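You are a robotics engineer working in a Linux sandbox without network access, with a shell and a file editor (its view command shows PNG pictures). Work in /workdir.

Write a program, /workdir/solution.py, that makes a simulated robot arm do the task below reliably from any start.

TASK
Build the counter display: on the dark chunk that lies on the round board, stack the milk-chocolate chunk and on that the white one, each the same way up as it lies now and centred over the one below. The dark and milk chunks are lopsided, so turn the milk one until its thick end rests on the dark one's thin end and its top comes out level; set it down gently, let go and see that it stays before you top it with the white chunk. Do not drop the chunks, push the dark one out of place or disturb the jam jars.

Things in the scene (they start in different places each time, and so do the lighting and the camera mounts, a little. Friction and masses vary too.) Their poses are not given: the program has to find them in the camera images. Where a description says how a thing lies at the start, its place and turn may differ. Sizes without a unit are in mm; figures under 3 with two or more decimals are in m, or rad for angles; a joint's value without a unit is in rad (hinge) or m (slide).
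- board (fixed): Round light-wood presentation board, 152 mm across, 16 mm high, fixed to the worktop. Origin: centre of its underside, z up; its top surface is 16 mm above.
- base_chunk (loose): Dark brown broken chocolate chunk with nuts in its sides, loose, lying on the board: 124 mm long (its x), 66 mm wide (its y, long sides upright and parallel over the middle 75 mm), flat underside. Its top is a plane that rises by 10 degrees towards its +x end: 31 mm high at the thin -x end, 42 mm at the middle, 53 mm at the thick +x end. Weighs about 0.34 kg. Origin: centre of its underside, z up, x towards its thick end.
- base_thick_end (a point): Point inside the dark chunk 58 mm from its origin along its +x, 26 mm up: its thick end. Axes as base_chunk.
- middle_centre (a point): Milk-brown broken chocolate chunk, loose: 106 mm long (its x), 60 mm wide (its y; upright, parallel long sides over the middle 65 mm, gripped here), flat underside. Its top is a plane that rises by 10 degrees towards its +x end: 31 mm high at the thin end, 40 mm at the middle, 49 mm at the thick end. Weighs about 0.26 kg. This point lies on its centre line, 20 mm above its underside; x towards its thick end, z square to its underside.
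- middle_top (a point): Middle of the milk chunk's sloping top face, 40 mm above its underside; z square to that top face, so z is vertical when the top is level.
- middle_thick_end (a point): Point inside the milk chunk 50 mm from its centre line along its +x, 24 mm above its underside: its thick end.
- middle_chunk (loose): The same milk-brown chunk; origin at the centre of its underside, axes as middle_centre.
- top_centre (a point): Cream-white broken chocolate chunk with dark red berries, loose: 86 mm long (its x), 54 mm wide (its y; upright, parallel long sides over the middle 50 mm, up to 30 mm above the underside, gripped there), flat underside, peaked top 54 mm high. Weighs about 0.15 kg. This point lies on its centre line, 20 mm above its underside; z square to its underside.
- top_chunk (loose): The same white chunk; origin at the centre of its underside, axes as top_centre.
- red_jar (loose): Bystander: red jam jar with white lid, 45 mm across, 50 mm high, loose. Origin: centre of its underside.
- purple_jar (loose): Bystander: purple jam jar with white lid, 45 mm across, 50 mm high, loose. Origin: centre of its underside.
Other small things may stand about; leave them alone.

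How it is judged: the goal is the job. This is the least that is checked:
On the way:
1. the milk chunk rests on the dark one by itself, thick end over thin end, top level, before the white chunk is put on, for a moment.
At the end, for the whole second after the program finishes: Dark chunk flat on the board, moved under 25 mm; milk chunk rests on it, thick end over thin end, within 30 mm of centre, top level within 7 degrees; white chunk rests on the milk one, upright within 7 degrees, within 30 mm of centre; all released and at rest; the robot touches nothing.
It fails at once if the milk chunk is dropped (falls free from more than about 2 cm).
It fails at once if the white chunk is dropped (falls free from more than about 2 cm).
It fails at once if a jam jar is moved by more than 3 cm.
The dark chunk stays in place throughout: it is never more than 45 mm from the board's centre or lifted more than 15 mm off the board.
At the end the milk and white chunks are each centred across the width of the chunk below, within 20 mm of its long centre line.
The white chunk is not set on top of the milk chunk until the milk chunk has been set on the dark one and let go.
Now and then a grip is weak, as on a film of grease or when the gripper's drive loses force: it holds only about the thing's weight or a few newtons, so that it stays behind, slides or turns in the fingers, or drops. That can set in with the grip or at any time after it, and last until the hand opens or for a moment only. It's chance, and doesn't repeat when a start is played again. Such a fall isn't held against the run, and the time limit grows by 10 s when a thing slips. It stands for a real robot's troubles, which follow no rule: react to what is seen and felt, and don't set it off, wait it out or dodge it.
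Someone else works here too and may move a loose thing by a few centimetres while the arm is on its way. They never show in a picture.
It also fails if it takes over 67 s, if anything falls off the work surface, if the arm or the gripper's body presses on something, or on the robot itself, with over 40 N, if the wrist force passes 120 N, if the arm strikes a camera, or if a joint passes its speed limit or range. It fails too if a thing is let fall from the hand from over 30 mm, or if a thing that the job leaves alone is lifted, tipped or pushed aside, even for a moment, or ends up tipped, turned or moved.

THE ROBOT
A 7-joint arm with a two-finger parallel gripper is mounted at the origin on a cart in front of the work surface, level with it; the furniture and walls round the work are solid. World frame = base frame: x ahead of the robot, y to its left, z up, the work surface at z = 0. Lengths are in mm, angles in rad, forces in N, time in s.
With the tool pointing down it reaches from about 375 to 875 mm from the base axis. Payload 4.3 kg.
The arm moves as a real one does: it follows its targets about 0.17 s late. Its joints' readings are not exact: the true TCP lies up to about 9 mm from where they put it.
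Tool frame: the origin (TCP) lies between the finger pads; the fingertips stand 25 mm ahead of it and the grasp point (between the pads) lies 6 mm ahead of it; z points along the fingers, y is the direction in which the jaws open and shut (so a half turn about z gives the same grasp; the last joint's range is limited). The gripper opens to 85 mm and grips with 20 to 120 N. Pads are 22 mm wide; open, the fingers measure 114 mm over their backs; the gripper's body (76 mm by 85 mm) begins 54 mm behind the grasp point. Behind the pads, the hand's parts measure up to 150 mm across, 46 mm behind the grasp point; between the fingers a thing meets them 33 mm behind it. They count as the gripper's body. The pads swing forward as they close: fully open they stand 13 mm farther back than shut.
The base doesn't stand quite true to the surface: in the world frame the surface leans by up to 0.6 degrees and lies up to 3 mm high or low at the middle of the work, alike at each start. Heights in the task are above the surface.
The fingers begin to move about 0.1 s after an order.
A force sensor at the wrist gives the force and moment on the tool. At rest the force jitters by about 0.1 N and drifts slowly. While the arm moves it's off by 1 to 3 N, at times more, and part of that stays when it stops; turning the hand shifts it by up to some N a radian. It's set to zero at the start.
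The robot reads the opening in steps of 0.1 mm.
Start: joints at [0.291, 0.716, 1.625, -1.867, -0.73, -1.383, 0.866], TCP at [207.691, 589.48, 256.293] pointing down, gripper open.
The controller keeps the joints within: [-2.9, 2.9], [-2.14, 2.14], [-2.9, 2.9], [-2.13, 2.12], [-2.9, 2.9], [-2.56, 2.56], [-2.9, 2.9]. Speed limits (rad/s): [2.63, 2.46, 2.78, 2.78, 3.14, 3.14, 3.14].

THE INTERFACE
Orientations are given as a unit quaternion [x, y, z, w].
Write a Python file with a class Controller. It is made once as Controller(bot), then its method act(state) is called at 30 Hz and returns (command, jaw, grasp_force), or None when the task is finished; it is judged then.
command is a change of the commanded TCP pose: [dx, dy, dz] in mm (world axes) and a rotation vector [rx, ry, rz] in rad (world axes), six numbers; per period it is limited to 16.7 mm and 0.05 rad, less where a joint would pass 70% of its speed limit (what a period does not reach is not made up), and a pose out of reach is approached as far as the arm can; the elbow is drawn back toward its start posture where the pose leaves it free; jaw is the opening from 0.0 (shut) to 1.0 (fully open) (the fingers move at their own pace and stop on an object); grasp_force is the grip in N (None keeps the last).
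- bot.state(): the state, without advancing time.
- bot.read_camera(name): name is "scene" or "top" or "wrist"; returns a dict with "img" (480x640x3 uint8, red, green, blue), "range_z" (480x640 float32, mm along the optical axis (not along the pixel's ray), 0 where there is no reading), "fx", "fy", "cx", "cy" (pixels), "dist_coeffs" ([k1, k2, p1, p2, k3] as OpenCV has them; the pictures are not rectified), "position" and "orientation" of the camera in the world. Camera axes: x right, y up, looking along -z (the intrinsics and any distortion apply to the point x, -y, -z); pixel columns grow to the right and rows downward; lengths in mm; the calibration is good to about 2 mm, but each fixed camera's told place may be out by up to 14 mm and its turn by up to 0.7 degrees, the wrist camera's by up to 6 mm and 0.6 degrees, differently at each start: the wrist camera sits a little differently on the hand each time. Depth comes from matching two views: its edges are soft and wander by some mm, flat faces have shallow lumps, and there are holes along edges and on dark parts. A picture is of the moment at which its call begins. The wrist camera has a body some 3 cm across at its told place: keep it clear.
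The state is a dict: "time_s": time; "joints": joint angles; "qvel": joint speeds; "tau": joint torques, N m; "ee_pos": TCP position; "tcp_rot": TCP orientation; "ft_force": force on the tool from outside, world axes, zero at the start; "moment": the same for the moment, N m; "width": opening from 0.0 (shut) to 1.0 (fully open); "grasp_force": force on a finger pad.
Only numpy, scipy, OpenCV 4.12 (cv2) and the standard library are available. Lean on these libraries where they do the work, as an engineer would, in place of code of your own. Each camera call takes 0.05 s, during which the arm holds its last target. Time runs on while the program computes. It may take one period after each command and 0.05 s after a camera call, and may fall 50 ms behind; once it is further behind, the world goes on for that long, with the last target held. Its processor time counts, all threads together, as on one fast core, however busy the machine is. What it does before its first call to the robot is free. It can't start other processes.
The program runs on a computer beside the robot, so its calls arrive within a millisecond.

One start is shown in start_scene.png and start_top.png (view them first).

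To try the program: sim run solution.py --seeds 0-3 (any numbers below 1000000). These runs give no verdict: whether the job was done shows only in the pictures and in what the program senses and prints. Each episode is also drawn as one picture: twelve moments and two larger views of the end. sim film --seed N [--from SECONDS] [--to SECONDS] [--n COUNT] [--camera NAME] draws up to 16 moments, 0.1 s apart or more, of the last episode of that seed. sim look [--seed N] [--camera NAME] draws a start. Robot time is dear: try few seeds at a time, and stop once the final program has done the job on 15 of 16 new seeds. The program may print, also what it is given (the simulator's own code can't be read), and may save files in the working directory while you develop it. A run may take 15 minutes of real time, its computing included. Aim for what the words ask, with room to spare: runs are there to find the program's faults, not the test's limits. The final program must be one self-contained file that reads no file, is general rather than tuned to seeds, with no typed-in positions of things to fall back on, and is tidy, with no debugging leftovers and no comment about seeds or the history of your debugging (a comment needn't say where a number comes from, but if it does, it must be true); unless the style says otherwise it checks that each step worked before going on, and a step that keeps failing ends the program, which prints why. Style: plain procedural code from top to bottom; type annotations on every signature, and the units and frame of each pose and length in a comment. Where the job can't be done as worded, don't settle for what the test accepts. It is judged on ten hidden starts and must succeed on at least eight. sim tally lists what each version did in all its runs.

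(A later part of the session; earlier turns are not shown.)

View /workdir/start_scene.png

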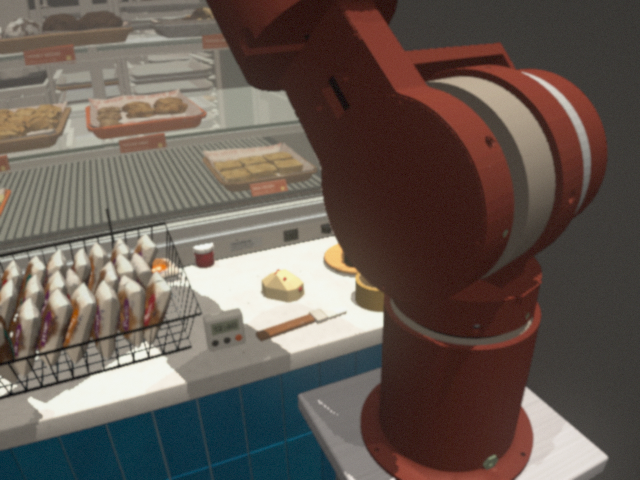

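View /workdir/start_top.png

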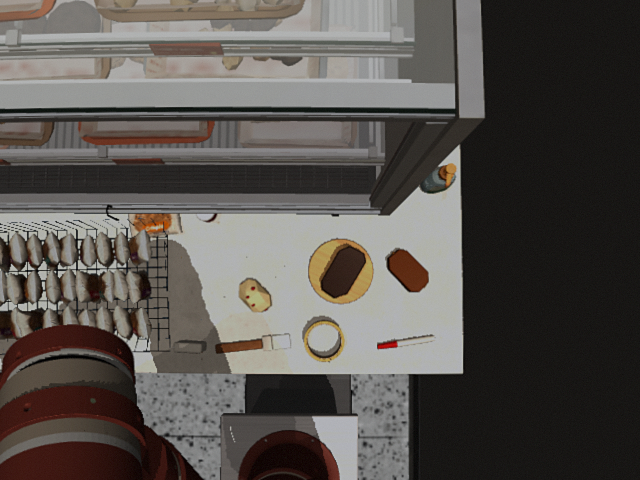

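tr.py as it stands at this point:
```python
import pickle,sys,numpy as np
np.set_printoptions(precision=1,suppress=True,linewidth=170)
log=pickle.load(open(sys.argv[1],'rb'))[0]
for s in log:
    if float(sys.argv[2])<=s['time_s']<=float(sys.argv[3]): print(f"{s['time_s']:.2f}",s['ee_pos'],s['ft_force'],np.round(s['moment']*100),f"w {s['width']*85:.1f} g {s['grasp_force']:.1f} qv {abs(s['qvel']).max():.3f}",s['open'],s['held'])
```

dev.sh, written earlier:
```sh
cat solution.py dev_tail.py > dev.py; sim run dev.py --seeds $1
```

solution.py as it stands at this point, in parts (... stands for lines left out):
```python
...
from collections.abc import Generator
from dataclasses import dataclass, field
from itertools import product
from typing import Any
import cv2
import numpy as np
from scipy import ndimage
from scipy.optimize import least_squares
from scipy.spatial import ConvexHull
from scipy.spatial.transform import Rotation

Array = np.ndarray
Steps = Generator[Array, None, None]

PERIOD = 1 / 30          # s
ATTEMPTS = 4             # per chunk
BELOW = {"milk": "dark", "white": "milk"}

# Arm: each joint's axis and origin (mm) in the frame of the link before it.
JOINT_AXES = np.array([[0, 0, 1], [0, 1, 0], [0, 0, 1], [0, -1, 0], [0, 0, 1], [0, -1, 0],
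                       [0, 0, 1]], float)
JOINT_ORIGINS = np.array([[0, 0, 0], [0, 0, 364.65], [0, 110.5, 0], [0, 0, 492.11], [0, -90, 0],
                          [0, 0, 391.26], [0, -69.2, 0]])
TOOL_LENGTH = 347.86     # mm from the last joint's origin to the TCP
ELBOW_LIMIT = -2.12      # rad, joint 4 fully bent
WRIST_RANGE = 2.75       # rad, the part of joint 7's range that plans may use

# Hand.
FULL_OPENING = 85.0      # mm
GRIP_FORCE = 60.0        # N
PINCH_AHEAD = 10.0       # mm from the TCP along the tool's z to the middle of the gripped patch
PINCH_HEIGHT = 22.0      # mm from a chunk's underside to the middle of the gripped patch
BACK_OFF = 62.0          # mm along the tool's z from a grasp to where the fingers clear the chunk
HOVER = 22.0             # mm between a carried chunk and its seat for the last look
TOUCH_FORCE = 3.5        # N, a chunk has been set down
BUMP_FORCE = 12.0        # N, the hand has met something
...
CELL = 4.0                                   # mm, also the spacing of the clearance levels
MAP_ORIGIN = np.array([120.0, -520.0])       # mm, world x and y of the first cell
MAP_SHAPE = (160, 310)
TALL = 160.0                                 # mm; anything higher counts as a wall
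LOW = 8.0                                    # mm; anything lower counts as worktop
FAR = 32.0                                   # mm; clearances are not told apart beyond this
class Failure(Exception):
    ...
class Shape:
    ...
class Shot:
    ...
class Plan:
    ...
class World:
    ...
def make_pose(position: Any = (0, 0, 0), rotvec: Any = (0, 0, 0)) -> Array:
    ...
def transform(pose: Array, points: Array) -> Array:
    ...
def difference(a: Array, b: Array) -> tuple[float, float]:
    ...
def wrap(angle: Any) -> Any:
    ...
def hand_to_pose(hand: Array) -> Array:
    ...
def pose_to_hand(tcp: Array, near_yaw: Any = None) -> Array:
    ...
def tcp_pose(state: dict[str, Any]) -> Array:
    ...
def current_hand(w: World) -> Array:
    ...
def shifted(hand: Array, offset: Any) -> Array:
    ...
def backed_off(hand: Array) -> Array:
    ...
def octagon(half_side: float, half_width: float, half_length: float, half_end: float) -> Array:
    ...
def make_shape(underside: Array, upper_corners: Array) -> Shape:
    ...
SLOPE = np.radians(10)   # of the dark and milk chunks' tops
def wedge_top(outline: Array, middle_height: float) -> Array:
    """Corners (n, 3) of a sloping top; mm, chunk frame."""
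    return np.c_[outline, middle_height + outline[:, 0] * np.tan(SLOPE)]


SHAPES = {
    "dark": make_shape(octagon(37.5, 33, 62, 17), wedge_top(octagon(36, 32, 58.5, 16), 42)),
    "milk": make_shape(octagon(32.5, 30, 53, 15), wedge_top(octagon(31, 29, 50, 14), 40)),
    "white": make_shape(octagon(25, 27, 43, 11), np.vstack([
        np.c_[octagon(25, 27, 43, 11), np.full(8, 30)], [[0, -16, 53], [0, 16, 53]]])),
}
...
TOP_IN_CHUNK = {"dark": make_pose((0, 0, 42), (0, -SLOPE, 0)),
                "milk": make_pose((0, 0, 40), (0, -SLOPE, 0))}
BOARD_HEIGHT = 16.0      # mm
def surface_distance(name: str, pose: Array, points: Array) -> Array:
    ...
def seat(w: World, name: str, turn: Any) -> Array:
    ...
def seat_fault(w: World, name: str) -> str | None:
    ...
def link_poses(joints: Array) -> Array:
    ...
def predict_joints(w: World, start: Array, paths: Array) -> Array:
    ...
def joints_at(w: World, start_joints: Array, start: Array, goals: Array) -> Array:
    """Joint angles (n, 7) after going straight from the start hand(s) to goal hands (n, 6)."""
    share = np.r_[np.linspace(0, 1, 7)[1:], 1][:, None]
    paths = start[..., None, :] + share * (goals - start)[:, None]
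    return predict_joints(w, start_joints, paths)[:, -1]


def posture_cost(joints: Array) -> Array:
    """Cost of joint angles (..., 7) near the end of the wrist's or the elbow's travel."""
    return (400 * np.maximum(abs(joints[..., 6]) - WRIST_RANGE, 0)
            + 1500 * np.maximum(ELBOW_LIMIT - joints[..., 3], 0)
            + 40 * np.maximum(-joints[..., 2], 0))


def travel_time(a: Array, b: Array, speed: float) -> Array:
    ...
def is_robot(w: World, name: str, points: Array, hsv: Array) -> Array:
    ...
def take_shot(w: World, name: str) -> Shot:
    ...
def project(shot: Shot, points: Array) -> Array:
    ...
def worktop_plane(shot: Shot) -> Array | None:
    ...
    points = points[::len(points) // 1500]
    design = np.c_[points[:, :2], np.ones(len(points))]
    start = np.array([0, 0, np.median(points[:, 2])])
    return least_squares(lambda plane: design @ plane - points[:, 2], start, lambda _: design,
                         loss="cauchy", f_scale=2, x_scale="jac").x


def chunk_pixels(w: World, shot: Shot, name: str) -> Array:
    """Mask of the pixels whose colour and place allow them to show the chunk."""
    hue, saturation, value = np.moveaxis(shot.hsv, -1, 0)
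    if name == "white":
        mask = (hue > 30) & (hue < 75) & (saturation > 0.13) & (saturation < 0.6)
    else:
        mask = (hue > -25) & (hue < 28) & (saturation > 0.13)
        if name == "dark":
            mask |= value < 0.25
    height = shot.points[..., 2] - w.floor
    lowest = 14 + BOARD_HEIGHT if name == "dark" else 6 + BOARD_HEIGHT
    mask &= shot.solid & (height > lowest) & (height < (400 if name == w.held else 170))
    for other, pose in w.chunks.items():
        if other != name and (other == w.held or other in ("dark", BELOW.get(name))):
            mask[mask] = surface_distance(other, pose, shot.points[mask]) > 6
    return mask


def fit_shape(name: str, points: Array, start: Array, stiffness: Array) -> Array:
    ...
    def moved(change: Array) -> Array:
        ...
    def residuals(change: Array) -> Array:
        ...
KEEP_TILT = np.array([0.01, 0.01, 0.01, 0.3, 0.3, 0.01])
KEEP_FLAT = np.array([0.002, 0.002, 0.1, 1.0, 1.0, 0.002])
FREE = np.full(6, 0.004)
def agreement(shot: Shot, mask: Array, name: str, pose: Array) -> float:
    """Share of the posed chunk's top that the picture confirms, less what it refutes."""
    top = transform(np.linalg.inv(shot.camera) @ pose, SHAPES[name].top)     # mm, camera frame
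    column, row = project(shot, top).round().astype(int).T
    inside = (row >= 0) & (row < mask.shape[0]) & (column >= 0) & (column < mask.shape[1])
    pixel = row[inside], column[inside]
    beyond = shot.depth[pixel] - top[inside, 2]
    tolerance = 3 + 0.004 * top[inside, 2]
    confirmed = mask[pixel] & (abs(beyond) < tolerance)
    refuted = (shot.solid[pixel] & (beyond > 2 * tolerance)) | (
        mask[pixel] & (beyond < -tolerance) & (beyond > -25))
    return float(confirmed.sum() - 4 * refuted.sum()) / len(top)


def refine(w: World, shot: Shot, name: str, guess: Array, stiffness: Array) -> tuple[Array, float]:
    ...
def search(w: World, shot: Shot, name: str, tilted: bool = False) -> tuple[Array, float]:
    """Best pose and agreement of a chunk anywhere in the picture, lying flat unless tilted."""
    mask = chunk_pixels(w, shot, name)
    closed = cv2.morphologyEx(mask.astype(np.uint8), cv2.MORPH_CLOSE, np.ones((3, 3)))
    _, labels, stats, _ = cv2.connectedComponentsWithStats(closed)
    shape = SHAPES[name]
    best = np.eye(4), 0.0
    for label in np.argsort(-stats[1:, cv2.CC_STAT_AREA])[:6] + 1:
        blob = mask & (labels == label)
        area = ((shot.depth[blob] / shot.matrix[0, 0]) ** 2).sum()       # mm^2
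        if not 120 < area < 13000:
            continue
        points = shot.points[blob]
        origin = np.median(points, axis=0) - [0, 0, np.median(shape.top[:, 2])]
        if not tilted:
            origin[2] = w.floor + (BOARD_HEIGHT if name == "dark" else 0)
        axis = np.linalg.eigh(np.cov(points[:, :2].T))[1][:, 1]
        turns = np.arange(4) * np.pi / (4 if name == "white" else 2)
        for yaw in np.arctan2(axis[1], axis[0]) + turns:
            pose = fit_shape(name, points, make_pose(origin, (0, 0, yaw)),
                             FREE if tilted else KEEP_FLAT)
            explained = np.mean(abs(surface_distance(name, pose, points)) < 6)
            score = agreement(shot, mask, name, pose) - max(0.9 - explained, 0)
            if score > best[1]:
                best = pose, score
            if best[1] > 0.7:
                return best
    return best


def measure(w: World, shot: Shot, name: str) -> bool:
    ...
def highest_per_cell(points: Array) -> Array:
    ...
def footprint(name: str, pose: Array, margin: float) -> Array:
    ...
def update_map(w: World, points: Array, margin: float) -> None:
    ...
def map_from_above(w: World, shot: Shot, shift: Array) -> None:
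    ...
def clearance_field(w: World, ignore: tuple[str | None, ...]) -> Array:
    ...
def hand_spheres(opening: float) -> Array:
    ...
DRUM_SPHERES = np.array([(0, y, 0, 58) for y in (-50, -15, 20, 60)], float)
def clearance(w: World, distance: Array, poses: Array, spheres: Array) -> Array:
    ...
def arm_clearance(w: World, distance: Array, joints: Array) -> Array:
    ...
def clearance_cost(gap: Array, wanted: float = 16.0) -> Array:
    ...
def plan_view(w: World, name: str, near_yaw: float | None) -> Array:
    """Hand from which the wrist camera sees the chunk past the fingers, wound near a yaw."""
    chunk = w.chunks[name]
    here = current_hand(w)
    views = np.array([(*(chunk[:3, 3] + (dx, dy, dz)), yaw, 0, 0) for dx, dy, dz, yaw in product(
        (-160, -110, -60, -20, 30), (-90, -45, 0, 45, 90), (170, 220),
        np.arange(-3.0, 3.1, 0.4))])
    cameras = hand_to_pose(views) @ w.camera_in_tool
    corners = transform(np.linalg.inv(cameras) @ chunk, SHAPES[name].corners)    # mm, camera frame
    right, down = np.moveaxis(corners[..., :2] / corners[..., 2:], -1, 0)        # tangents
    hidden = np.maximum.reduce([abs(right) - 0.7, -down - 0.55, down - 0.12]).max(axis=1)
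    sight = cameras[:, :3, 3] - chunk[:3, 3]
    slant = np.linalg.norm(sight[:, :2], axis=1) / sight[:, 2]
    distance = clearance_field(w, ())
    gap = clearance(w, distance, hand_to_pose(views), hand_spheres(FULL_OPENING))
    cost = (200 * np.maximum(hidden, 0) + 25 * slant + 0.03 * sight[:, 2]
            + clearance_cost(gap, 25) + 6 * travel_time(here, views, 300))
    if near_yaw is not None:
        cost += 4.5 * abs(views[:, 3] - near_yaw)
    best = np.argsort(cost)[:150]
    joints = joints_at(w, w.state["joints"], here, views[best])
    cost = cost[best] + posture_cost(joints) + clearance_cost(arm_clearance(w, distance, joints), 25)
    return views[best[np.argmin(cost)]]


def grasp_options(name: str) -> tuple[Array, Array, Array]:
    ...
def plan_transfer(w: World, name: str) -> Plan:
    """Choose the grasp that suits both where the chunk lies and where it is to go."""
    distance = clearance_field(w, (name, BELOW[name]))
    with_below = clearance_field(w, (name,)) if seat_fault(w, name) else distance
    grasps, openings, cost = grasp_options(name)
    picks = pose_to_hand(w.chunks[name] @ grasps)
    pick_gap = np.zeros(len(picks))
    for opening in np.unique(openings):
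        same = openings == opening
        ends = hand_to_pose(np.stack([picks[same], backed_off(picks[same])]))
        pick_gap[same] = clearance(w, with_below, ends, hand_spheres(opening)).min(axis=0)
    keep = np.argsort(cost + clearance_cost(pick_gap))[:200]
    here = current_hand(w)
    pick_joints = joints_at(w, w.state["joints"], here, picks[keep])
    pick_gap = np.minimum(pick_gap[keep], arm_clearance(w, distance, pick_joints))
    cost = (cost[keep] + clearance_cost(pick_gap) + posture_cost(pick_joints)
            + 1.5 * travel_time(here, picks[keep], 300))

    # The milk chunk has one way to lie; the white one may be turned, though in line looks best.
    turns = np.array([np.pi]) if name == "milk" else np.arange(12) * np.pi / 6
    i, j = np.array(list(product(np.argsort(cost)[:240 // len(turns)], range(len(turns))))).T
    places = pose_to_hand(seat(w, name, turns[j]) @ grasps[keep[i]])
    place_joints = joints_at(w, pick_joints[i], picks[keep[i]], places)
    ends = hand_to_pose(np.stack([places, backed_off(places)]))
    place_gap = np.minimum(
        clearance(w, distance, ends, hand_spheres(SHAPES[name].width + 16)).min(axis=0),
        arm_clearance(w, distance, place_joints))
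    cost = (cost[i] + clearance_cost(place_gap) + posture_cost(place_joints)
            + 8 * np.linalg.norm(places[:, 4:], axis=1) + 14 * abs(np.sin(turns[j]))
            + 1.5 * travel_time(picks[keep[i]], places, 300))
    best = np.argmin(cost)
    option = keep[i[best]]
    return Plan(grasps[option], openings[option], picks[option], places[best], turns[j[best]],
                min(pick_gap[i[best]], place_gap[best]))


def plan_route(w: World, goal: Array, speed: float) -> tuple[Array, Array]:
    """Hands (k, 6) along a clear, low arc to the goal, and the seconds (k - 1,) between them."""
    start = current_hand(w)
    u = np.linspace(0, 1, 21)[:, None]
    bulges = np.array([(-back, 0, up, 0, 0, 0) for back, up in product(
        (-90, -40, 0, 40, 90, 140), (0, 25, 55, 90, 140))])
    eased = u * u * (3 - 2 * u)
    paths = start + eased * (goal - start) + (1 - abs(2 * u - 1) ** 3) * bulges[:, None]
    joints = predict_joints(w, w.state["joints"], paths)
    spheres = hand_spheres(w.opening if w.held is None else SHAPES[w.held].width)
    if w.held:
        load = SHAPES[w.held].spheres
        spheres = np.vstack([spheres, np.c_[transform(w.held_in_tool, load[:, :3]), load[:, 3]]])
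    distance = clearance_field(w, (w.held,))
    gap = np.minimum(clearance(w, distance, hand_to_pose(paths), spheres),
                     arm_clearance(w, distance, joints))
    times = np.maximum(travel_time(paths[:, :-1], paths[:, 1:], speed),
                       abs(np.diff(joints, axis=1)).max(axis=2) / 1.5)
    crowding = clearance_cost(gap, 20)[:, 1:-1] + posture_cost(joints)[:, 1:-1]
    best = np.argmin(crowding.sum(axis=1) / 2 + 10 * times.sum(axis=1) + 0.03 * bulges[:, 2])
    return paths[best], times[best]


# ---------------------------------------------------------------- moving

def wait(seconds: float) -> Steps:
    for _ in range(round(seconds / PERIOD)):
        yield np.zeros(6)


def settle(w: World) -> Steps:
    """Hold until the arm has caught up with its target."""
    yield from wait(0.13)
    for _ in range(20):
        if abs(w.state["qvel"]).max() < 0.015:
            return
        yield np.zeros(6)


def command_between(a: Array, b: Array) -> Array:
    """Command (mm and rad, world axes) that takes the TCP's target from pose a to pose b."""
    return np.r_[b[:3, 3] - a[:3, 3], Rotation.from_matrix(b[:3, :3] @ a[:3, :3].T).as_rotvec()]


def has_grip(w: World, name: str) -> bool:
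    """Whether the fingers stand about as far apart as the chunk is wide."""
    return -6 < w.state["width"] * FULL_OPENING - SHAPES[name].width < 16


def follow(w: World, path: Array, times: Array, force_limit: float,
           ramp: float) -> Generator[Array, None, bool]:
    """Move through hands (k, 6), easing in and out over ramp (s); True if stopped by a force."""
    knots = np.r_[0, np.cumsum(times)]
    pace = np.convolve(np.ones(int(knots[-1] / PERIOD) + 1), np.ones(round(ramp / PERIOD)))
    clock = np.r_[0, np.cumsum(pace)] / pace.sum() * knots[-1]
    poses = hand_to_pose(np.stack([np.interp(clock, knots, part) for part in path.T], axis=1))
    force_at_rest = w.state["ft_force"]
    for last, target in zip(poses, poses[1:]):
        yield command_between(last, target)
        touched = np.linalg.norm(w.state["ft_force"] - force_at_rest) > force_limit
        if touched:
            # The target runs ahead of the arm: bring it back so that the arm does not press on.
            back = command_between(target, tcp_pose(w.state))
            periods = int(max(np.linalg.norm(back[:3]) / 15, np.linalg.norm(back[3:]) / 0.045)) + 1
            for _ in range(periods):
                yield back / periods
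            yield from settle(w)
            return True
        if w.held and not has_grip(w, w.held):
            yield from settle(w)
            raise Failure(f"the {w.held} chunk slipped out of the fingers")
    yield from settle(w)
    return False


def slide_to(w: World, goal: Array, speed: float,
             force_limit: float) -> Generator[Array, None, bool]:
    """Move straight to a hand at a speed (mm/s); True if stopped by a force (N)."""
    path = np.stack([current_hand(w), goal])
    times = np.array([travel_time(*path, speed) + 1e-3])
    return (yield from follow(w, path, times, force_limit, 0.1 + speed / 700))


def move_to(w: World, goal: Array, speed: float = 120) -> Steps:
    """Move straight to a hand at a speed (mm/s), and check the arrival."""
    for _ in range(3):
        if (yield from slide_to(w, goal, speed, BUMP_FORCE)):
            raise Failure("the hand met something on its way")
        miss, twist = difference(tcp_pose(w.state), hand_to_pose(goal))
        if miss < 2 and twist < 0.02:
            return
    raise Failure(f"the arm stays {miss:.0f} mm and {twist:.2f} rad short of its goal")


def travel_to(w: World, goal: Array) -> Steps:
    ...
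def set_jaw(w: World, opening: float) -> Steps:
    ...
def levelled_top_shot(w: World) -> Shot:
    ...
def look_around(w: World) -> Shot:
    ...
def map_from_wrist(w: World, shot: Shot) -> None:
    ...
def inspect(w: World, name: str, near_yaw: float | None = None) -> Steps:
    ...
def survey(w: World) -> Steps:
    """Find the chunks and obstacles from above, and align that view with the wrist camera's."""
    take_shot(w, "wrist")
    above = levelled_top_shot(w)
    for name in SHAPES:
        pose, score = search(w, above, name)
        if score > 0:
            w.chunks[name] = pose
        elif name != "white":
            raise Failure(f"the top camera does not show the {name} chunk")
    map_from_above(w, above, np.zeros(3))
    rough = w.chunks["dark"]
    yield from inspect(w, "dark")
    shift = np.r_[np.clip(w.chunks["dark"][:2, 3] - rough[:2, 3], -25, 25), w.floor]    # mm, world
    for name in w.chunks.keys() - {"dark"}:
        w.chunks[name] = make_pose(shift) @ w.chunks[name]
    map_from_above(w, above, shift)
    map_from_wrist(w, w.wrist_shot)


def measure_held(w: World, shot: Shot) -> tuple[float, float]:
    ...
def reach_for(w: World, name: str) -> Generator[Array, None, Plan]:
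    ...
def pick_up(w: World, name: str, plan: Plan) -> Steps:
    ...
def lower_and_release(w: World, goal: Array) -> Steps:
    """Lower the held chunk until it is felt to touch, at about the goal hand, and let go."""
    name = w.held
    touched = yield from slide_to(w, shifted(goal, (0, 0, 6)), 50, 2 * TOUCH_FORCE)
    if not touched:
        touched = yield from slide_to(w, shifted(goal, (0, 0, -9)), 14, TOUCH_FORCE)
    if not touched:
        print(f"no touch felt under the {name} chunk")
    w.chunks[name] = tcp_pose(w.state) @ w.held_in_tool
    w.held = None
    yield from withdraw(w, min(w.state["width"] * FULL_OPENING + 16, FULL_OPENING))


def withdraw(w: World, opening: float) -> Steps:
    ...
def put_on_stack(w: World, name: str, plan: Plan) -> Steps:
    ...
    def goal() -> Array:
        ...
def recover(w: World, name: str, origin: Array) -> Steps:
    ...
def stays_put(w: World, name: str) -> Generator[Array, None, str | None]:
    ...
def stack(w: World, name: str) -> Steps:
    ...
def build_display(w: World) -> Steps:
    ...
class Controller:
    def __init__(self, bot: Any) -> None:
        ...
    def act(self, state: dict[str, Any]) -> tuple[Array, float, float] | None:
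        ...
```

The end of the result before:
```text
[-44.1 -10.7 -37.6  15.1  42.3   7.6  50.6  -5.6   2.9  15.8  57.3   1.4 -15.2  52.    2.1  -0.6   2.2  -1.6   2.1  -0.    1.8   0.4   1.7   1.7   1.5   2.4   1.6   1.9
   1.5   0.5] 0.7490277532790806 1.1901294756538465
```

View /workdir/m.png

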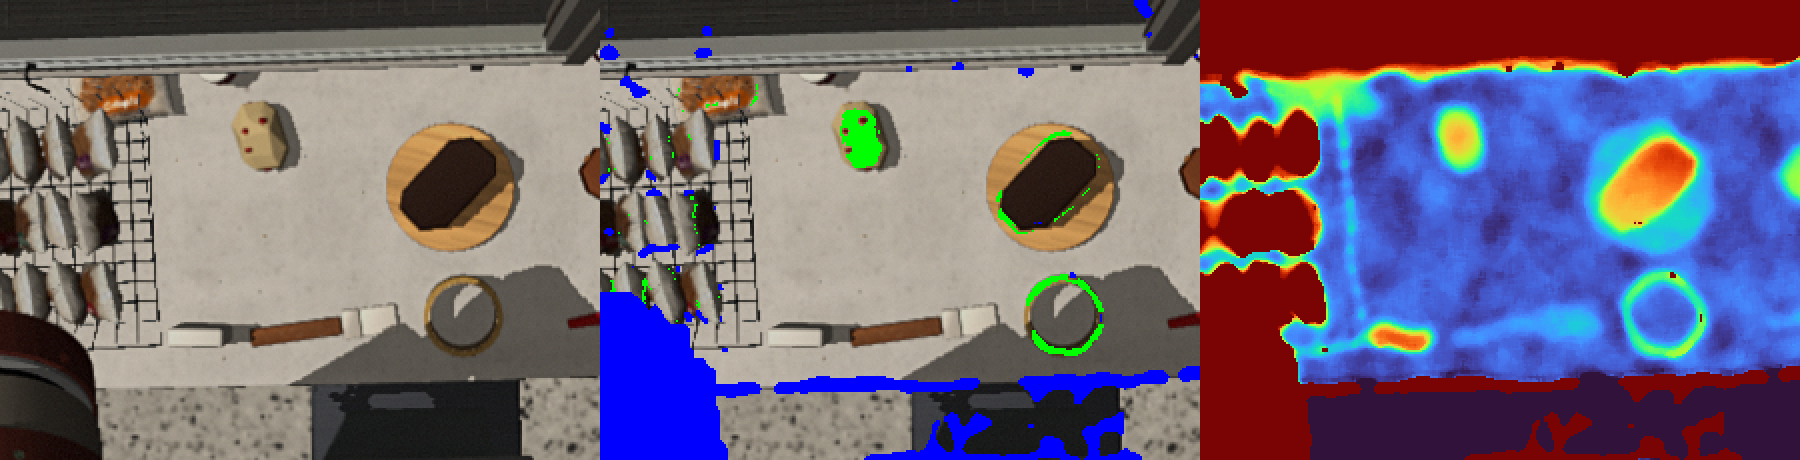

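```bash
cd /workdir; cat > ed.py <<'E'
def edit(pairs,f='/workdir/solution.py'):
    s=open(f).read()
    for a,b in pairs:
        if isinstance(a,tuple):
            i=s.index(a[0]);j=s.index(a[1],i);s=s[:i]+b+s[j:]
        else:
            assert s.count(a)==1,(s.count(a),a);s=s.replace(a,b)
    open(f,'w').write(s)
E
python - <<'E'
from ed import edit
edit([
("GRIP_FORCE = 60.0 ","GRIP_FORCE = 30.0 "),
("WRIST_RANGE = 2.75       # rad, the part of joint 7's range that plans may use\n",
"""WRIST_RANGE = 2.75       # rad, the part of joint 7's range that plans may use
ELBOW_UP = np.array([-0.4, 0.35, 0.5, -2.0, -0.2, -0.85, 0.3])    # rad, a typical working posture
"""),
("[[0, -16, 53], [0, 16, 53]]","[[0, -15, 50], [1, 16, 55]]"),
("""        turns = np.arange(4) * np.pi / (4 if name == "white" else 2)
        for yaw in np.arctan2(axis[1], axis[0]) + turns:""","""        for turn in (0, np.pi, np.pi / 2, -np.pi / 2):
            yaw = np.arctan2(axis[1], axis[0]) + turn"""),
("""            if best[1] > 0.7:
""","""            if best[1] > 0.7 and turn != 0:
"""),
("""def posture_cost""",'''def planning_start(w: World) -> tuple[Array, Array]:
    """Joint angles and hand to plan from; routes raise an elbow that is still out to the side."""
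    if w.state["joints"][2] < 1.4:
        return w.state["joints"], current_hand(w)
    return ELBOW_UP, pose_to_hand(link_poses(ELBOW_UP)[7])


def posture_cost'''),
("""            + 40 * np.maximum(-joints[..., 2], 0))""","""            + 40 * np.maximum(abs(joints[..., 2] - 0.5) - 0.55, 0))"""),
("joints = joints_at(w, w.state[\"joints\"], here, views[best])","joints = joints_at(w, *planning_start(w), views[best])"),
("joints_at(w, w.state[\"joints\"], here, picks[keep])","joints_at(w, *planning_start(w), picks[keep])"),
("""    best = np.argmin(crowding.sum(axis=1) / 2 + 10 * times.sum(axis=1) + 0.03 * bulges[:, 2])""",
"""    best = np.argmin(crowding.sum(axis=1) / 2 + 3 * posture_cost(joints[:, -1])
                     + 10 * times.sum(axis=1) + 0.03 * bulges[:, 2])"""),
(("def chunk_pixels","    height = shot.points"),'''def has_colour(hsv: Array, name: str) -> Array:
    """Mask of the colours that the chunk may show, glare and shade included."""
    hue, saturation, value = np.moveaxis(hsv, -1, 0)
    if name == "white":
        return (hue > 30) & (hue < 75) & (saturation > 0.13) & (saturation < 0.6)
    brown = (hue > -25) & (hue < 28) & (saturation > 0.13)
    return brown | (value < 0.25) if name == "dark" else brown


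def chunk_pixels(w: World, shot: Shot, name: str) -> Array:
    """Mask of the pixels whose colour and place allow them to show the chunk."""
    mask = has_colour(shot.hsv, name)
'''),
("""    refuted = (shot.solid[pixel] & (beyond > 2 * tolerance)) | (
        mask[pixel] & (beyond < -tolerance) & (beyond > -25))
    return float(confirmed.sum() - 4 * refuted.sum()) / len(top)""",
"""    seen_through = beyond > np.where(has_colour(shot.hsv[pixel], name), 15, 5) + tolerance
    sticks_out = mask[pixel] & (beyond < -tolerance) & (beyond > -25)
    refuted = shot.solid[pixel] & (seen_through | sticks_out)
    return float(confirmed.sum() - 3 * refuted.sum()) / len(top)"""),
(("def settle","def command_between"),'''def settle(w: World, joint_speed: float) -> Steps:
    """Hold for at least a period, until no joint moves faster than joint_speed (rad/s)."""
    for _ in range(15):
        yield np.zeros(6)
        if abs(w.state["qvel"]).max() < joint_speed:
            return


'''),
(("def follow","def slide_to"),'''def follow(w: World, path: Array, times: Array, force_limit: float,
           ramp: float) -> Generator[Array, None, bool]:
    """Move through hands (k, 6), easing in and out over ramp (s); True if stopped by a force."""
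    knots = np.r_[0, np.cumsum(times)]
    pace = np.convolve(np.ones(int(knots[-1] / PERIOD) + 1), np.ones(round(ramp / PERIOD)))
    clock = np.r_[0, np.cumsum(pace)] / pace.sum() * knots[-1]
    poses = hand_to_pose(np.stack([np.interp(clock, knots, part) for part in path.T], axis=1))
    poses = np.concatenate([poses, poses[[-1] * LAG_PERIODS]])
    unloaded = w.state["ft_force"]
    if np.linalg.norm(unloaded) > 7:    # the hand starts out pressing on something
        force_limit, unloaded = force_limit + np.linalg.norm(unloaded), np.zeros(3)
    for last, target in zip(poses, poses[1:]):
        yield command_between(last, target)
        if np.linalg.norm(w.state["ft_force"] - unloaded) > force_limit:
            # The target runs ahead of the arm: bring it back so that the arm does not press on.
            back = command_between(target, tcp_pose(w.state))
            periods = int(max(np.linalg.norm(back[:3]) / 15, np.linalg.norm(back[3:]) / 0.045)) + 1
            for _ in range(periods):
                yield back / periods
            yield from wait(LAG_PERIODS * PERIOD)
            return True
        if w.held and not has_grip(w, w.held):
            yield from wait(LAG_PERIODS * PERIOD)
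            raise Failure(f"the {w.held} chunk slipped out of the fingers")
    yield from settle(w, 0.04)
    return False


'''),
("ATTEMPTS = 4 ","LAG_PERIODS = 4          # by which the arm trails its target\nATTEMPTS = 4 "),
("""    path = np.stack([current_hand(w), goal])
""","""    yield from settle(w, 0.01)
    path = np.stack([current_hand(w), goal])
"""),
("if miss < 2 and twist < 0.02:","if miss < 5 and twist < 0.03:"),
("""    touched = yield from slide_to(w, shifted(goal, (0, 0, 6)), 50, 2 * TOUCH_FORCE)
    if not touched:
        touched = yield from slide_to(w, shifted(goal, (0, 0, -9)), 14, TOUCH_FORCE)""",
"""    touched = False
    if w.state["ee_pos"][2] > goal[2] + 9:
        touched = yield from slide_to(w, shifted(goal, (0, 0, 7)), 40, 2 * TOUCH_FORCE)
    if not touched:
        touched = yield from slide_to(w, shifted(goal, (0, 0, -8)), 7, TOUCH_FORCE)"""),
("""    yield from inspect(w, "dark")""","""    yield from inspect(w, "dark", plan_transfer(w, "milk").pick[3])"""),
])
E
bash dev.sh 1-2
```

```text
seed 1: stopped at 3.13 s: the arm or the gripper's body pressed on something with over 40 N (arm forearm on wall_x1_c0) (3.13 s, 0.51 s of it while the program computed)
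  peaks (forces smoothed over 0.04 s; joint_speed as a share of its limit): {'wrist_N': 8.27, 'joint_speed': 0.39}
  printed:
      0.0   search dark False [ 492.  -131.    15.4] yaw 3.5 tilt 0.0 0.91
      0.0   search milk False [470.2 120.   -0.8] yaw -66.5 tilt 0.0 0.92
      0.0   search white False [ 472.2 -307.7   -3.2] yaw 157.2 tilt 0.0 0.72
      0.0 PLAN milk [470.68 118.83  31.05   1.98  -0.16  -0.07] [ 485.21 -131.44   88.53    0.06    0.     -0.  ] open 85 gap 32.0 g [ 1.3  0.  31.9] yaw 180.0 tilt 9.7 turn 3.14
seed 2: ran (60.02 s, 2.57 s of it while the program computed)
  peaks (forces smoothed over 0.04 s; joint_speed as a share of its limit): {'wrist_N': 36.37, 'joint_speed': 0.74}; upsets: ['middle_chunk was moved 19 mm at 5.6 s']
  printed:
      0.0   search dark False [494.4 -62.5  15.5] yaw -43.3 tilt 0.1 0.91
      0.0   search milk False [ 482.4 -272.6    0.2] yaw -120.8 tilt 0.1 0.97
      0.0   search white False [551.  147.8  -2.1] yaw 22.0 tilt 0.0 0.45
      0.0 PLAN milk [ 481.24 -274.45   32.17    1.03   -0.07    0.04] [488.7  -57.12  88.57  -0.76  -0.07  -0.07] open 85 gap 32.0 g [ 2.2  0.  32. ] yaw 180.0 tilt 4.6 turn 3.14
      4.0 move 4.0 [ 434.4  -107.47  185.48    1.      0.      0.  ] err [13.28  0.01]  q [ 0.22 -2.11 -0.99] [ 0.31 -2.12 -0.98]
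      4.7   refine dark [480.6 -77.3  12. ] yaw -46.9 tilt 0.2 0.88 moved [20.55  0.06]
      4.7 PLAN milk [ 467.85 -288.47   27.57    1.03   -0.15    0.09] [475.64 -72.17  85.12  -0.82  -0.    -0.01] open 85 gap 32.0 g [ 1.3  0.  31.9] yaw 180.0 tilt 9.7 turn 3.14
      6.8 move 2.1 [ 408.5  -332.37  165.72    1.      0.      0.  ] err [0.67 0.  ]  q [ 0.32 -1.94 -1.4 ] [ 0.45 -1.98 -1.32]
      6.8   refine milk [ 485.6 -291.1   -7.2] yaw -123.1 tilt 0.3 1.0 moved [17.79  0.04]
      6.8 PLAN milk [ 485.04 -292.09   24.63    0.99   -0.15    0.1 ] [475.64 -72.17  85.12  -0.82  -0.    -0.01] open 85 gap 30.8 g [ 1.3  0.  31.9] yaw 180.0 tilt 9.7 turn 3.14
      8.5 move 1.7 [ 491.   -283.05   85.68    0.99   -0.15    0.1 ] err [1.36 0.  ]  q [ 0.36 -1.92 -0.83] [ 0.48 -1.96 -0.75]
      8.5   refine milk [ 486.7 -291.9   -6.8] yaw -124.8 tilt 0.5 1.0 moved [1.37 0.03]
     11.8 move 0.6 [ 487.38 -291.14   42.49    0.97   -0.15    0.1 ] err [3.33 0.01]  [ 0.32 -0.12 -1.84]
     11.8   refine milk [ 490.2 -294.6   13.2] yaw -128.3 tilt 1.2 0.72 moved [3.09 0.06]
     11.8   held [ 6.3  2.5 31. ] yaw -176.5 tilt 9.8 [2.88 0.06] w 59.5 F [ 0.32 -0.12 -1.84] 33
     13.9 move 2.1 [477.33 -70.89 106.93  -0.76  -0.    -0.01] err [3.82 0.01]  q [ 0.16 -2.07  0.85] [ 0.17 -2.07  0.87]
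     13.9   refine milk [476.7 -76.9  74.4] yaw 132.7 tilt 9.9 0.73 moved [0.49 0.01]
     13.9   held [ 6.4  3.  31. ] yaw -176.0 tilt 9.8 [0.44 0.01] w 59.5 F [-1.19 -0.09 -2.86] 33
     13.9   refine dark [480.5 -78.4  12.5] yaw -48.9 tilt 0.2 0.02 moved [1.2  0.03]
     14.9 move 0.7 [477.77 -71.52  92.38  -0.78  -0.    -0.01] err [3.59 0.01]  [-1.16 -0.16 -2.55]
     16.2 move 1.2 [477.77 -71.52  77.38  -0.78  -0.    -0.01] err [9.18 0.  ] TOUCH [-2.18  3.2  16.01]
     17.5 move 0.9 [478.58 -71.57 148.43  -0.78  -0.    -0.01] err [2.84 0.01]  [-1.27 -0.23 -0.61]
     18.6 move 1.2 [421.82 -33.64 225.56  -0.2    0.     0.  ] err [1.71 0.  ]  q [ 0.22 -2.1   0.31] [ 0.27 -2.12  0.33]
     18.6   refine milk [481.8 -78.6  55.6] yaw 131.1 tilt 10.3 0.0 moved [0. 0.]
     18.6   search milk False [377.6  29.5  -3.4] yaw 108.0 tilt 0.1 1.0
    the milk chunk is not in place: it is off its seat by (-157, -7, -31) mm
     18.6 PLAN milk [381.19  18.31  28.46  -1.26   0.16   0.05] [484.24 -82.75  87.89  -0.85  -0.    -0.01] open 85 gap 4.5 g [-11.7   0.   31.9] yaw 180.0 tilt 9.7 turn 3.14
     20.3 move 1.6 [384.47   8.26  89.55  -1.26   0.16   0.05] err [4.55 0.01]  q [-0.1  -2.12  0.87] [-0.08 -2.12  0.9 ]
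     20.3   refine milk [375.7  31.2  -2.8] yaw 106.7 tilt 0.8 1.0 moved [2.62 0.03]
     22.7   refine milk [372.2  30.7  16.2] yaw 101.0 tilt 1.5 0.58 moved [2.79 0.1 ]
     22.7   held [-7.9  2.6 33.2] yaw -174.6 tilt 9.5 [2.37 0.1 ] w 59.3 F [-1.14  0.18 -1.91] 33
     24.6 move 1.9 [487.55 -81.64 109.75  -0.76  -0.01  -0.01] err [4.05 0.  ]  q [ 0.02 -1.97  0.73] [ 0.28 -2.08  0.94]
     24.6   refine milk [484.1 -77.2  78.3] yaw 131.0 tilt 10.3 0.58 moved [0.28 0.01]
     24.6   held [-7.8  2.3 33.2] yaw -174.3 tilt 9.6 [0.32 0.01] w 59.3 F [-0.91 -0.13 -2.41] 33
     24.6   refine dark [479.7 -77.7  12.3] yaw -52.0 tilt 0.2 0.02 moved [1.06 0.05]
     25.4 move 0.5 [486.36 -81.45 103.63  -0.81  -0.01  -0.01] err [2.44 0.  ]  [-1.5  -0.29 -2.66]
     27.5 move 1.3 [486.36 -81.45  79.63  -0.81  -0.01  -0.01] err [8.64 0.  ] TOUCH [-1.47  0.21  7.82]
     29.1 move 1.3 [486.36 -80.63 150.2   -0.81  -0.    -0.01] err [3.35 0.  ]  [-0.92 -0.18  0.11]
     30.4 move 1.2 [420.5  -32.04 224.88  -0.2    0.     0.  ] err [2.09 0.  ]  q [ 0.14 -2.09  0.29] [ 0.18 -2.1   0.3 ]
     30.4   refine milk [480.5 -77.   54.9] yaw 127.9 tilt 10.2 0.0 moved [0. 0.]
     30.4   search milk False [377.9  10.9  -3.2] yaw 88.3 tilt 0.1 0.99
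    the milk chunk is not in place: it is off its seat by (-140, -26, -33) mm
     30.4 PLAN milk [377.98  12.17  28.63   1.54   0.17  -0.01] [475.37 -72.18  85.44   2.23  -0.01  -0.  ] open 85 gap 4.1 g [ 1.3  0.  31.9] yaw 0.0 tilt 9.7 turn 3.14
     32.9 move 2.6 [377.67   1.63  89.72   1.54   0.17  -0.01] err [3.21 0.01]  q [-0.23 -2.12 -2.13] [-0.24 -2.12 -2.13]
     32.9   refine milk [381.3  11.1  -2.9] yaw 86.0 tilt 0.5 1.0 moved [3.42 0.04]
     33.5 move 0.5 [380.85   1.15  89.98   1.5    0.18  -0.01] err [3.21 0.  ]  [-0.54  0.06  0.25]
     36.0   refine milk [381.6  12.   16.2] yaw 83.6 tilt 0.6 0.74 moved [2.3  0.04]
     36.0   held [-5.6  1.9 30.9] yaw 2.4 tilt 9.7 [2.4  0.04] w 59.3 F [ 0.1   0.04 -1.9 ] 35
     38.4 move 2.4 [475.99 -73.05 107.21   2.28  -0.01  -0.  ] err [4.07 0.  ]  q [ 0.04 -2.   -2.27] [ 0.31 -2.12 -2.04]
     38.4   refine milk [484.5 -77.7  77.8] yaw 127.2 tilt 10.1 0.72 moved [1.81 0.02]
     38.4   held [-7.4  0.  31. ] yaw 3.3 tilt 9.7 [1.83 0.02] w 59.3 F [ 0.12  0.48 -2.35] 35
     38.4   refine dark [479.6 -74.3  11.8] yaw -48.7 tilt 0.2 0.07 moved [3.38 0.06]
     39.3 move 0.5 [474.13 -68.79 100.68   2.35  -0.01  -0.  ] err [3.08 0.01]  [-0.53  1.   -2.76]
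     41.3 move 1.4 [474.13 -68.79  76.68   2.35  -0.01  -0.  ] err [8.07 0.  ] TOUCH [-0.02  0.78 -2.42]
     44.2 move 1.7 [ 510.   -119.07  223.85    2.6     0.      0.  ] err [0.99 0.  ]  q [ 0.41 -1.91 -2.55] [ 0.64 -1.97 -2.46]
     44.2   refine milk [480.  -74.1  53.8] yaw 131.3 tilt 10.3 0.0 moved [0. 0.]
     44.2   search milk False [388.9   7.6  -4.2] yaw 73.8 tilt 0.0 0.35
     44.2   search milk True [387.6   2.5  -4.9] yaw 96.4 tilt 2.7 0.11
    the milk chunk is not in place: it is off its seat by (-130, -14, -36) mm
     44.2 PLAN milk [393.6   23.71  27.77   1.29  -0.08   0.02] [464.8  -57.66  82.28   2.29  -0.19  -0.17] open 85 gap 6.9 g [16.8  0.  32. ] yaw 0.0 tilt 4.6 turn 3.14
     46.5 move 2.3 [394.97  28.43  89.57   1.29  -0.08   0.02] err [1.26 0.01]  q [-0.24 -2.12 -1.19] [-0.25 -2.12 -1.2 ]
     46.5   refine milk [376.7   6.6  -1.8] yaw 75.7 tilt 0.5 0.99 moved [12.5   0.03]
    the milk chunk has moved by 12 mm
     46.5 PLAN milk [380.24  20.22  30.16   1.32   0.17  -0.04] [466.43 -59.52  82.6    2.29  -0.    -0.01] open 76 gap 4.7 g [14.3  0.  31.9] yaw 0.0 tilt 9.7 turn 3.14
     48.1 move 1.5 [377.67   9.57  91.19   1.32   0.17  -0.04] err [3.27 0.01]  q [-0.32 -2.12 -2.02] [-0.32 -2.12 -2.02]
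     48.1   refine milk [374.1   6.3  -3.1] yaw 75.1 tilt 0.6 1.0 moved [2.91 0.01]
     51.0   refine milk [371.    8.7  16. ] yaw 64.8 tilt 1.8 0.59 moved [3.57 0.18]
     51.0   held [-17.3  -3.   28.9] yaw 10.3 tilt 9.8 [3.04 0.18] w 59.4 F [-0.05 -0.16 -2.27] 33
     53.5 move 2.5 [467.65 -61.03 104.53   2.47  -0.01  -0.  ] err [3.23 0.  ]  q [ 0.01 -2.02 -2.47] [ 0.23 -2.12 -2.28]
     53.5   refine milk [482.9 -72.9  77.3] yaw 134.3 tilt 10.2 0.59 moved [0.89 0.05]
     53.5   held [-17.7  -2.2  28.9] yaw 7.4 tilt 9.8 [0.71 0.05] w 59.4 F [-0.13  0.81 -2.61] 33
     53.5   refine dark [479.1 -73.8  11.7] yaw -47.6 tilt 0.2 0.06 moved [0.74 0.02]
     54.5 move 0.7 [466.77 -60.49  89.51   2.44  -0.01  -0.  ] err [3.28 0.01]  [-0.32  0.88 -2.71]
     55.6 move 1.1 [466.77 -60.49  74.51   2.44  -0.01  -0.  ] err [8.68 0.  ] TOUCH [-2.81 -0.97 30.66]
     58.6 move 1.7 [ 508.26 -118.67  224.34    2.6     0.      0.  ] err [0.42 0.  ]  q [ 0.37 -1.9  -2.57] [ 0.58 -1.96 -2.49]
     58.6   refine milk [478.3 -73.7  54.3] yaw 132.3 tilt 10.1 0.0 moved [0. 0.]
     58.6   search milk False [388.   29.1  -4.1] yaw 102.5 tilt 0.0 0.3
     58.6   search milk True [0. 0. 0.] yaw 0.0 tilt 0.0 0.0
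    the milk chunk is not in place: it is off its seat by (-145, 2, -33) mm
    stopped: the milk chunk is not in place after 4 attempts
     58.6 END d/r215645.pkl shift -2.0
seed 1 drawn, picture: /workdir/pics/film_7_1.png
seed 2 drawn, picture: /workdir/pics/film_7_2.png
2 run
```

```bash
cd /workdir; sim film --seed 2 --from 15.8 --to 18.2 --n 12 --camera wrist; sim film --seed 1 --from 0.5 --to 3.2 --n 8 --camera top; python tr.py d/r215645.pkl 15.8 17.6
```

View /workdir/pics/film_7_1.png

```text
picture: /workdir/pics/part_0_2.png
picture: /workdir/pics/part_1_1.png
15.80 [479.  -71.5  88.9] [-1.1  0.2 -2. ] [ 1.  0. -1.] w 59.5 g 32.6 qv 0.028 0 milk
15.83 [478.9 -71.5  88.4] [-1.2  0.1 -2.3] [ 1.  0. -2.] w 59.5 g 32.6 qv 0.027 0 milk
15.87 [478.9 -71.5  88. ] [-1.3  0.1 -2.3] [ 1.  1. -1.] w 59.5 g 32.6 qv 0.024 0 milk
15.90 [478.8 -71.5  87.7] [-1.   0.2 -2.4] [ 0.  1. -1.] w 59.5 g 32.6 qv 0.021 0 milk
15.93 [478.9 -71.6  87.4] [-1.   0.1 -2.3] [ 0.  0. -1.] w 59.5 g 32.6 qv 0.019 0 milk
15.97 [478.9 -71.6  87.1] [-1.  -0.2 -2.3] [ 1.  1. -1.] w 59.5 g 32.6 qv 0.018 0 milk
16.00 [478.9 -71.6  86.9] [-1.3 -0.2 -1.4] [ 1.  6. -1.] w 59.5 g 32.7 qv 0.018 0 milk
16.03 [479.  -71.6  86.7] [-1.4 -0.4  2.9] [-0. 24. -1.] w 59.5 g 33.0 qv 0.016 0 milk
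16.07 [479.1 -71.7  86.6] [-1.6 -0.4  9.3] [-5. 46.  1.] w 59.5 g 33.4 qv 0.013 0 milk
16.10 [479.1 -71.8  86.5] [-2.   1.  17.1] [14. 69. -3.] w 59.5 g 34.0 qv 0.007 0 milk
16.13 [479.1 -71.8  86.5] [-2.4  3.4 15.9] [62. 74. -8.] w 59.5 g 33.7 qv 0.007 0 milk
16.17 [479.1 -71.8  86.5] [-2.1  3.5 15.8] [64. 67. -9.] w 59.5 g 33.7 qv 0.001 0 milk
16.20 [479.1 -71.8  86.5] [-2.2  3.2 16. ] [57. 69. -8.] w 59.5 g 33.7 qv 0.001 0 milk
16.23 [479.1 -71.8  86.5] [-2.1  3.1 16. ] [57. 69. -8.] w 59.5 g 33.7 qv 0.001 75.52488290398126 None
16.27 [479.1 -71.8  86.5] [-2.1  3.1 15.9] [58. 69. -9.] w 59.5 g 33.7 qv 0.001 75.52488290398126 None
16.30 [479.1 -71.8  86.5] [-2.1  3.1 16. ] [57. 69. -8.] w 59.5 g 33.7 qv 0.001 75.52488290398126 None
16.33 [479.1 -71.8  86.4] [-1.1 -0.1  0.5] [-1. -0. -1.] w 63.0 g 0.0 qv 0.003 75.52488290398126 None
16.37 [479.1 -71.8  86.4] [-1.3 -0.1  0.2] [-0.  1. -1.] w 67.6 g 0.0 qv 0.001 75.52488290398126 None
16.40 [479.1 -71.8  86.4] [-1.1  0.   0.2] [ 1. -0. -1.] w 72.3 g 0.0 qv 0.001 75.52488290398126 None
16.43 [479.1 -71.8  86.4] [-1.1 -0.1  0.3] [ 1. -0. -1.] w 75.1 g 0.0 qv 0.001 75.52488290398126 None
16.47 [479.1 -71.8  86.4] [-1.2 -0.2  0.2] [-1. -1. -1.] w 75.5 g 0.0 qv 0.001 75.52488290398126 None
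16.50 [479.1 -71.8  86.4] [-1.1 -0.1  0.2] [-0.  0. -1.] w 75.5 g 0.0 qv 0.001 75.52488290398126 None
16.53 [479.1 -71.8  86.4] [-1.2 -0.   0.2] [ 0. -0. -1.] w 75.5 g 0.0 qv 0.001 75.52488290398126 None
16.57 [479.1 -71.8  86.4] [-1.1 -0.1  0.2] [ 0. -0. -1.] w 75.5 g 0.0 qv 0.001 75.52488290398126 None
16.60 [479.1 -71.8  86.4] [-1.2 -0.1  0.2] [-0.  0. -1.] w 75.5 g 0.0 qv 0.001 75.52488290398126 None
16.63 [479.1 -71.8  86.5] [-1.3  0.   0.2] [ 0. -1. -1.] w 75.5 g 0.0 qv 0.004 75.52488290398126 None
16.67 [479.2 -71.8  86.6] [-1.2 -0.  -0.2] [-1.  1. -1.] w 75.5 g 0.0 qv 0.010 75.52488290398126 None
16.70 [479.3 -71.9  86.8] [-1.4 -0.   0.1] [ 0.  0. -0.] w 75.5 g 0.0 qv 0.021 75.52488290398126 None
16.73 [479.6 -71.9  87.3] [-1.5 -0.4  0. ] [-0.  0. -1.] w 75.5 g 0.0 qv 0.037 75.52488290398126 None
16.77 [479.9 -72.   88. ] [-1.4 -0.3 -0.2] [ 0. -1. -1.] w 75.5 g 0.0 qv 0.059 75.52488290398126 None
16.80 [480.1 -72.2  89.2] [-1.3 -0.3 -0.6] [ 1. -2. -1.] w 75.5 g 0.0 qv 0.096 75.52488290398126 None
16.83 [479.9 -72.5  90.9] [-0.9 -0.2 -0.3] [ 2. -2. -1.] w 75.5 g 0.0 qv 0.170 75.52488290398126 None
16.87 [479.4 -72.9  93.2] [-1.3 -0.8 -0.3] [ 0.  0. -1.] w 75.5 g 0.0 qv 0.222 75.52488290398126 None
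16.90 [479.  -73.1  96. ] [-1.6 -0.8  1.1] [-2.  1. -1.] w 75.5 g 0.0 qv 0.253 75.52488290398126 None
16.93 [478.8 -73.1  99.3] [-1.5 -1.   0.1] [-0.  1. -1.] w 75.5 g 0.0 qv 0.271 75.52488290398126 None
16.97 [478.9 -72.9 103.1] [-0.6 -0.5 -0.5] [-0.  1. -0.] w 75.5 g 0.0 qv 0.282 75.52488290398126 None
17.00 [479.2 -72.4 107.3] [-0.5 -0.8 -0.7] [ 1. -0. -1.] w 75.5 g 0.0 qv 0.294 75.52488290398126 None
17.03 [479.6 -71.9 111.8] [-0.1 -0.5 -0.4] [ 2. -0. -1.] w 75.5 g 0.0 qv 0.305 75.52488290398126 None
17.07 [480.1 -71.5 116.5] [-0.7  0.9 -0.3] [ 1.  0. -1.] w 75.5 g 0.0 qv 0.314 75.52488290398126 None
17.10 [480.6 -71.3 121.4] [-0.6  1.3 -0.2] [ 2. -1. -1.] w 75.5 g 0.0 qv 0.315 75.52488290398126 None
17.13 [481.  -71.2 126.1] [-1.5  0.2 -0.4] [ 2. -1. -1.] w 75.5 g 0.0 qv 0.309 75.52488290398126 None
17.17 [481.3 -71.3 130.8] [-2.2 -0.3  0.4] [ 1. -1. -1.] w 75.5 g 0.0 qv 0.297 75.52488290398126 None
17.20 [481.5 -71.5 135.1] [-1.6 -0.2 -0. ] [ 1. -0. -1.] w 75.5 g 0.0 qv 0.276 75.52488290398126 None
17.23 [481.7 -71.7 139. ] [-0.7  0.6  0.3] [ 0. -1. -1.] w 75.5 g 0.0 qv 0.249 75.52488290398126 None
17.27 [481.7 -71.9 142.4] [-0.8  0.1  0.7] [-0.  0. -0.] w 75.5 g 0.0 qv 0.217 75.52488290398126 None
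17.30 [481.7 -72.  145.2] [-1.  -0.1  0.9] [ 0. -0. -1.] w 75.5 g 0.0 qv 0.181 75.52488290398126 None
17.33 [481.6 -72.1 147.4] [-1.   0.2  0.7] [ 1. -0. -2.] w 75.5 g 0.0 qv 0.146 75.52488290398126 None
17.37 [481.5 -72.2 148.9] [-1.   0.5  0.5] [-0.  1. -1.] w 75.5 g 0.0 qv 0.111 75.52488290398126 None
17.40 [481.3 -72.2 149.8] [-1.1 -0.   0.5] [ 0. -0. -0.] w 75.5 g 0.0 qv 0.078 75.52488290398126 None
17.43 [481.  -72.2 150.3] [-1.1 -0.2  0.2] [ 1. -1. -1.] w 75.5 g 0.0 qv 0.050 75.52488290398126 None
17.47 [480.6 -72.2 150.3] [-1.3 -0.2 -0.6] [ 1.  1. -1.] w 75.5 g 0.0 qv 0.033 75.52488290398126 None
```

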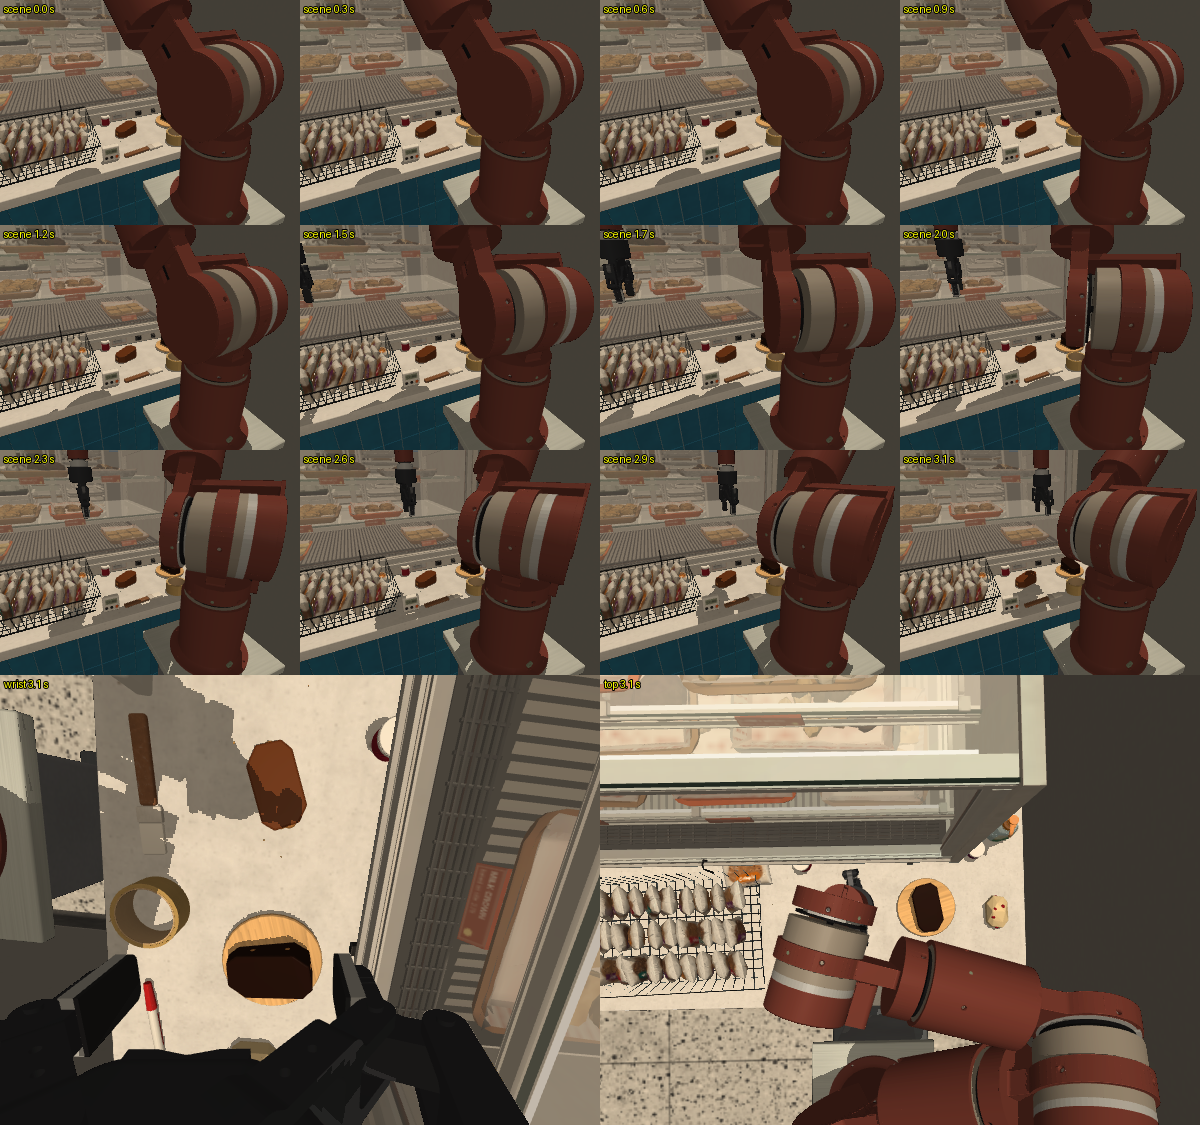

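View /workdir/pics/part_0_2.png

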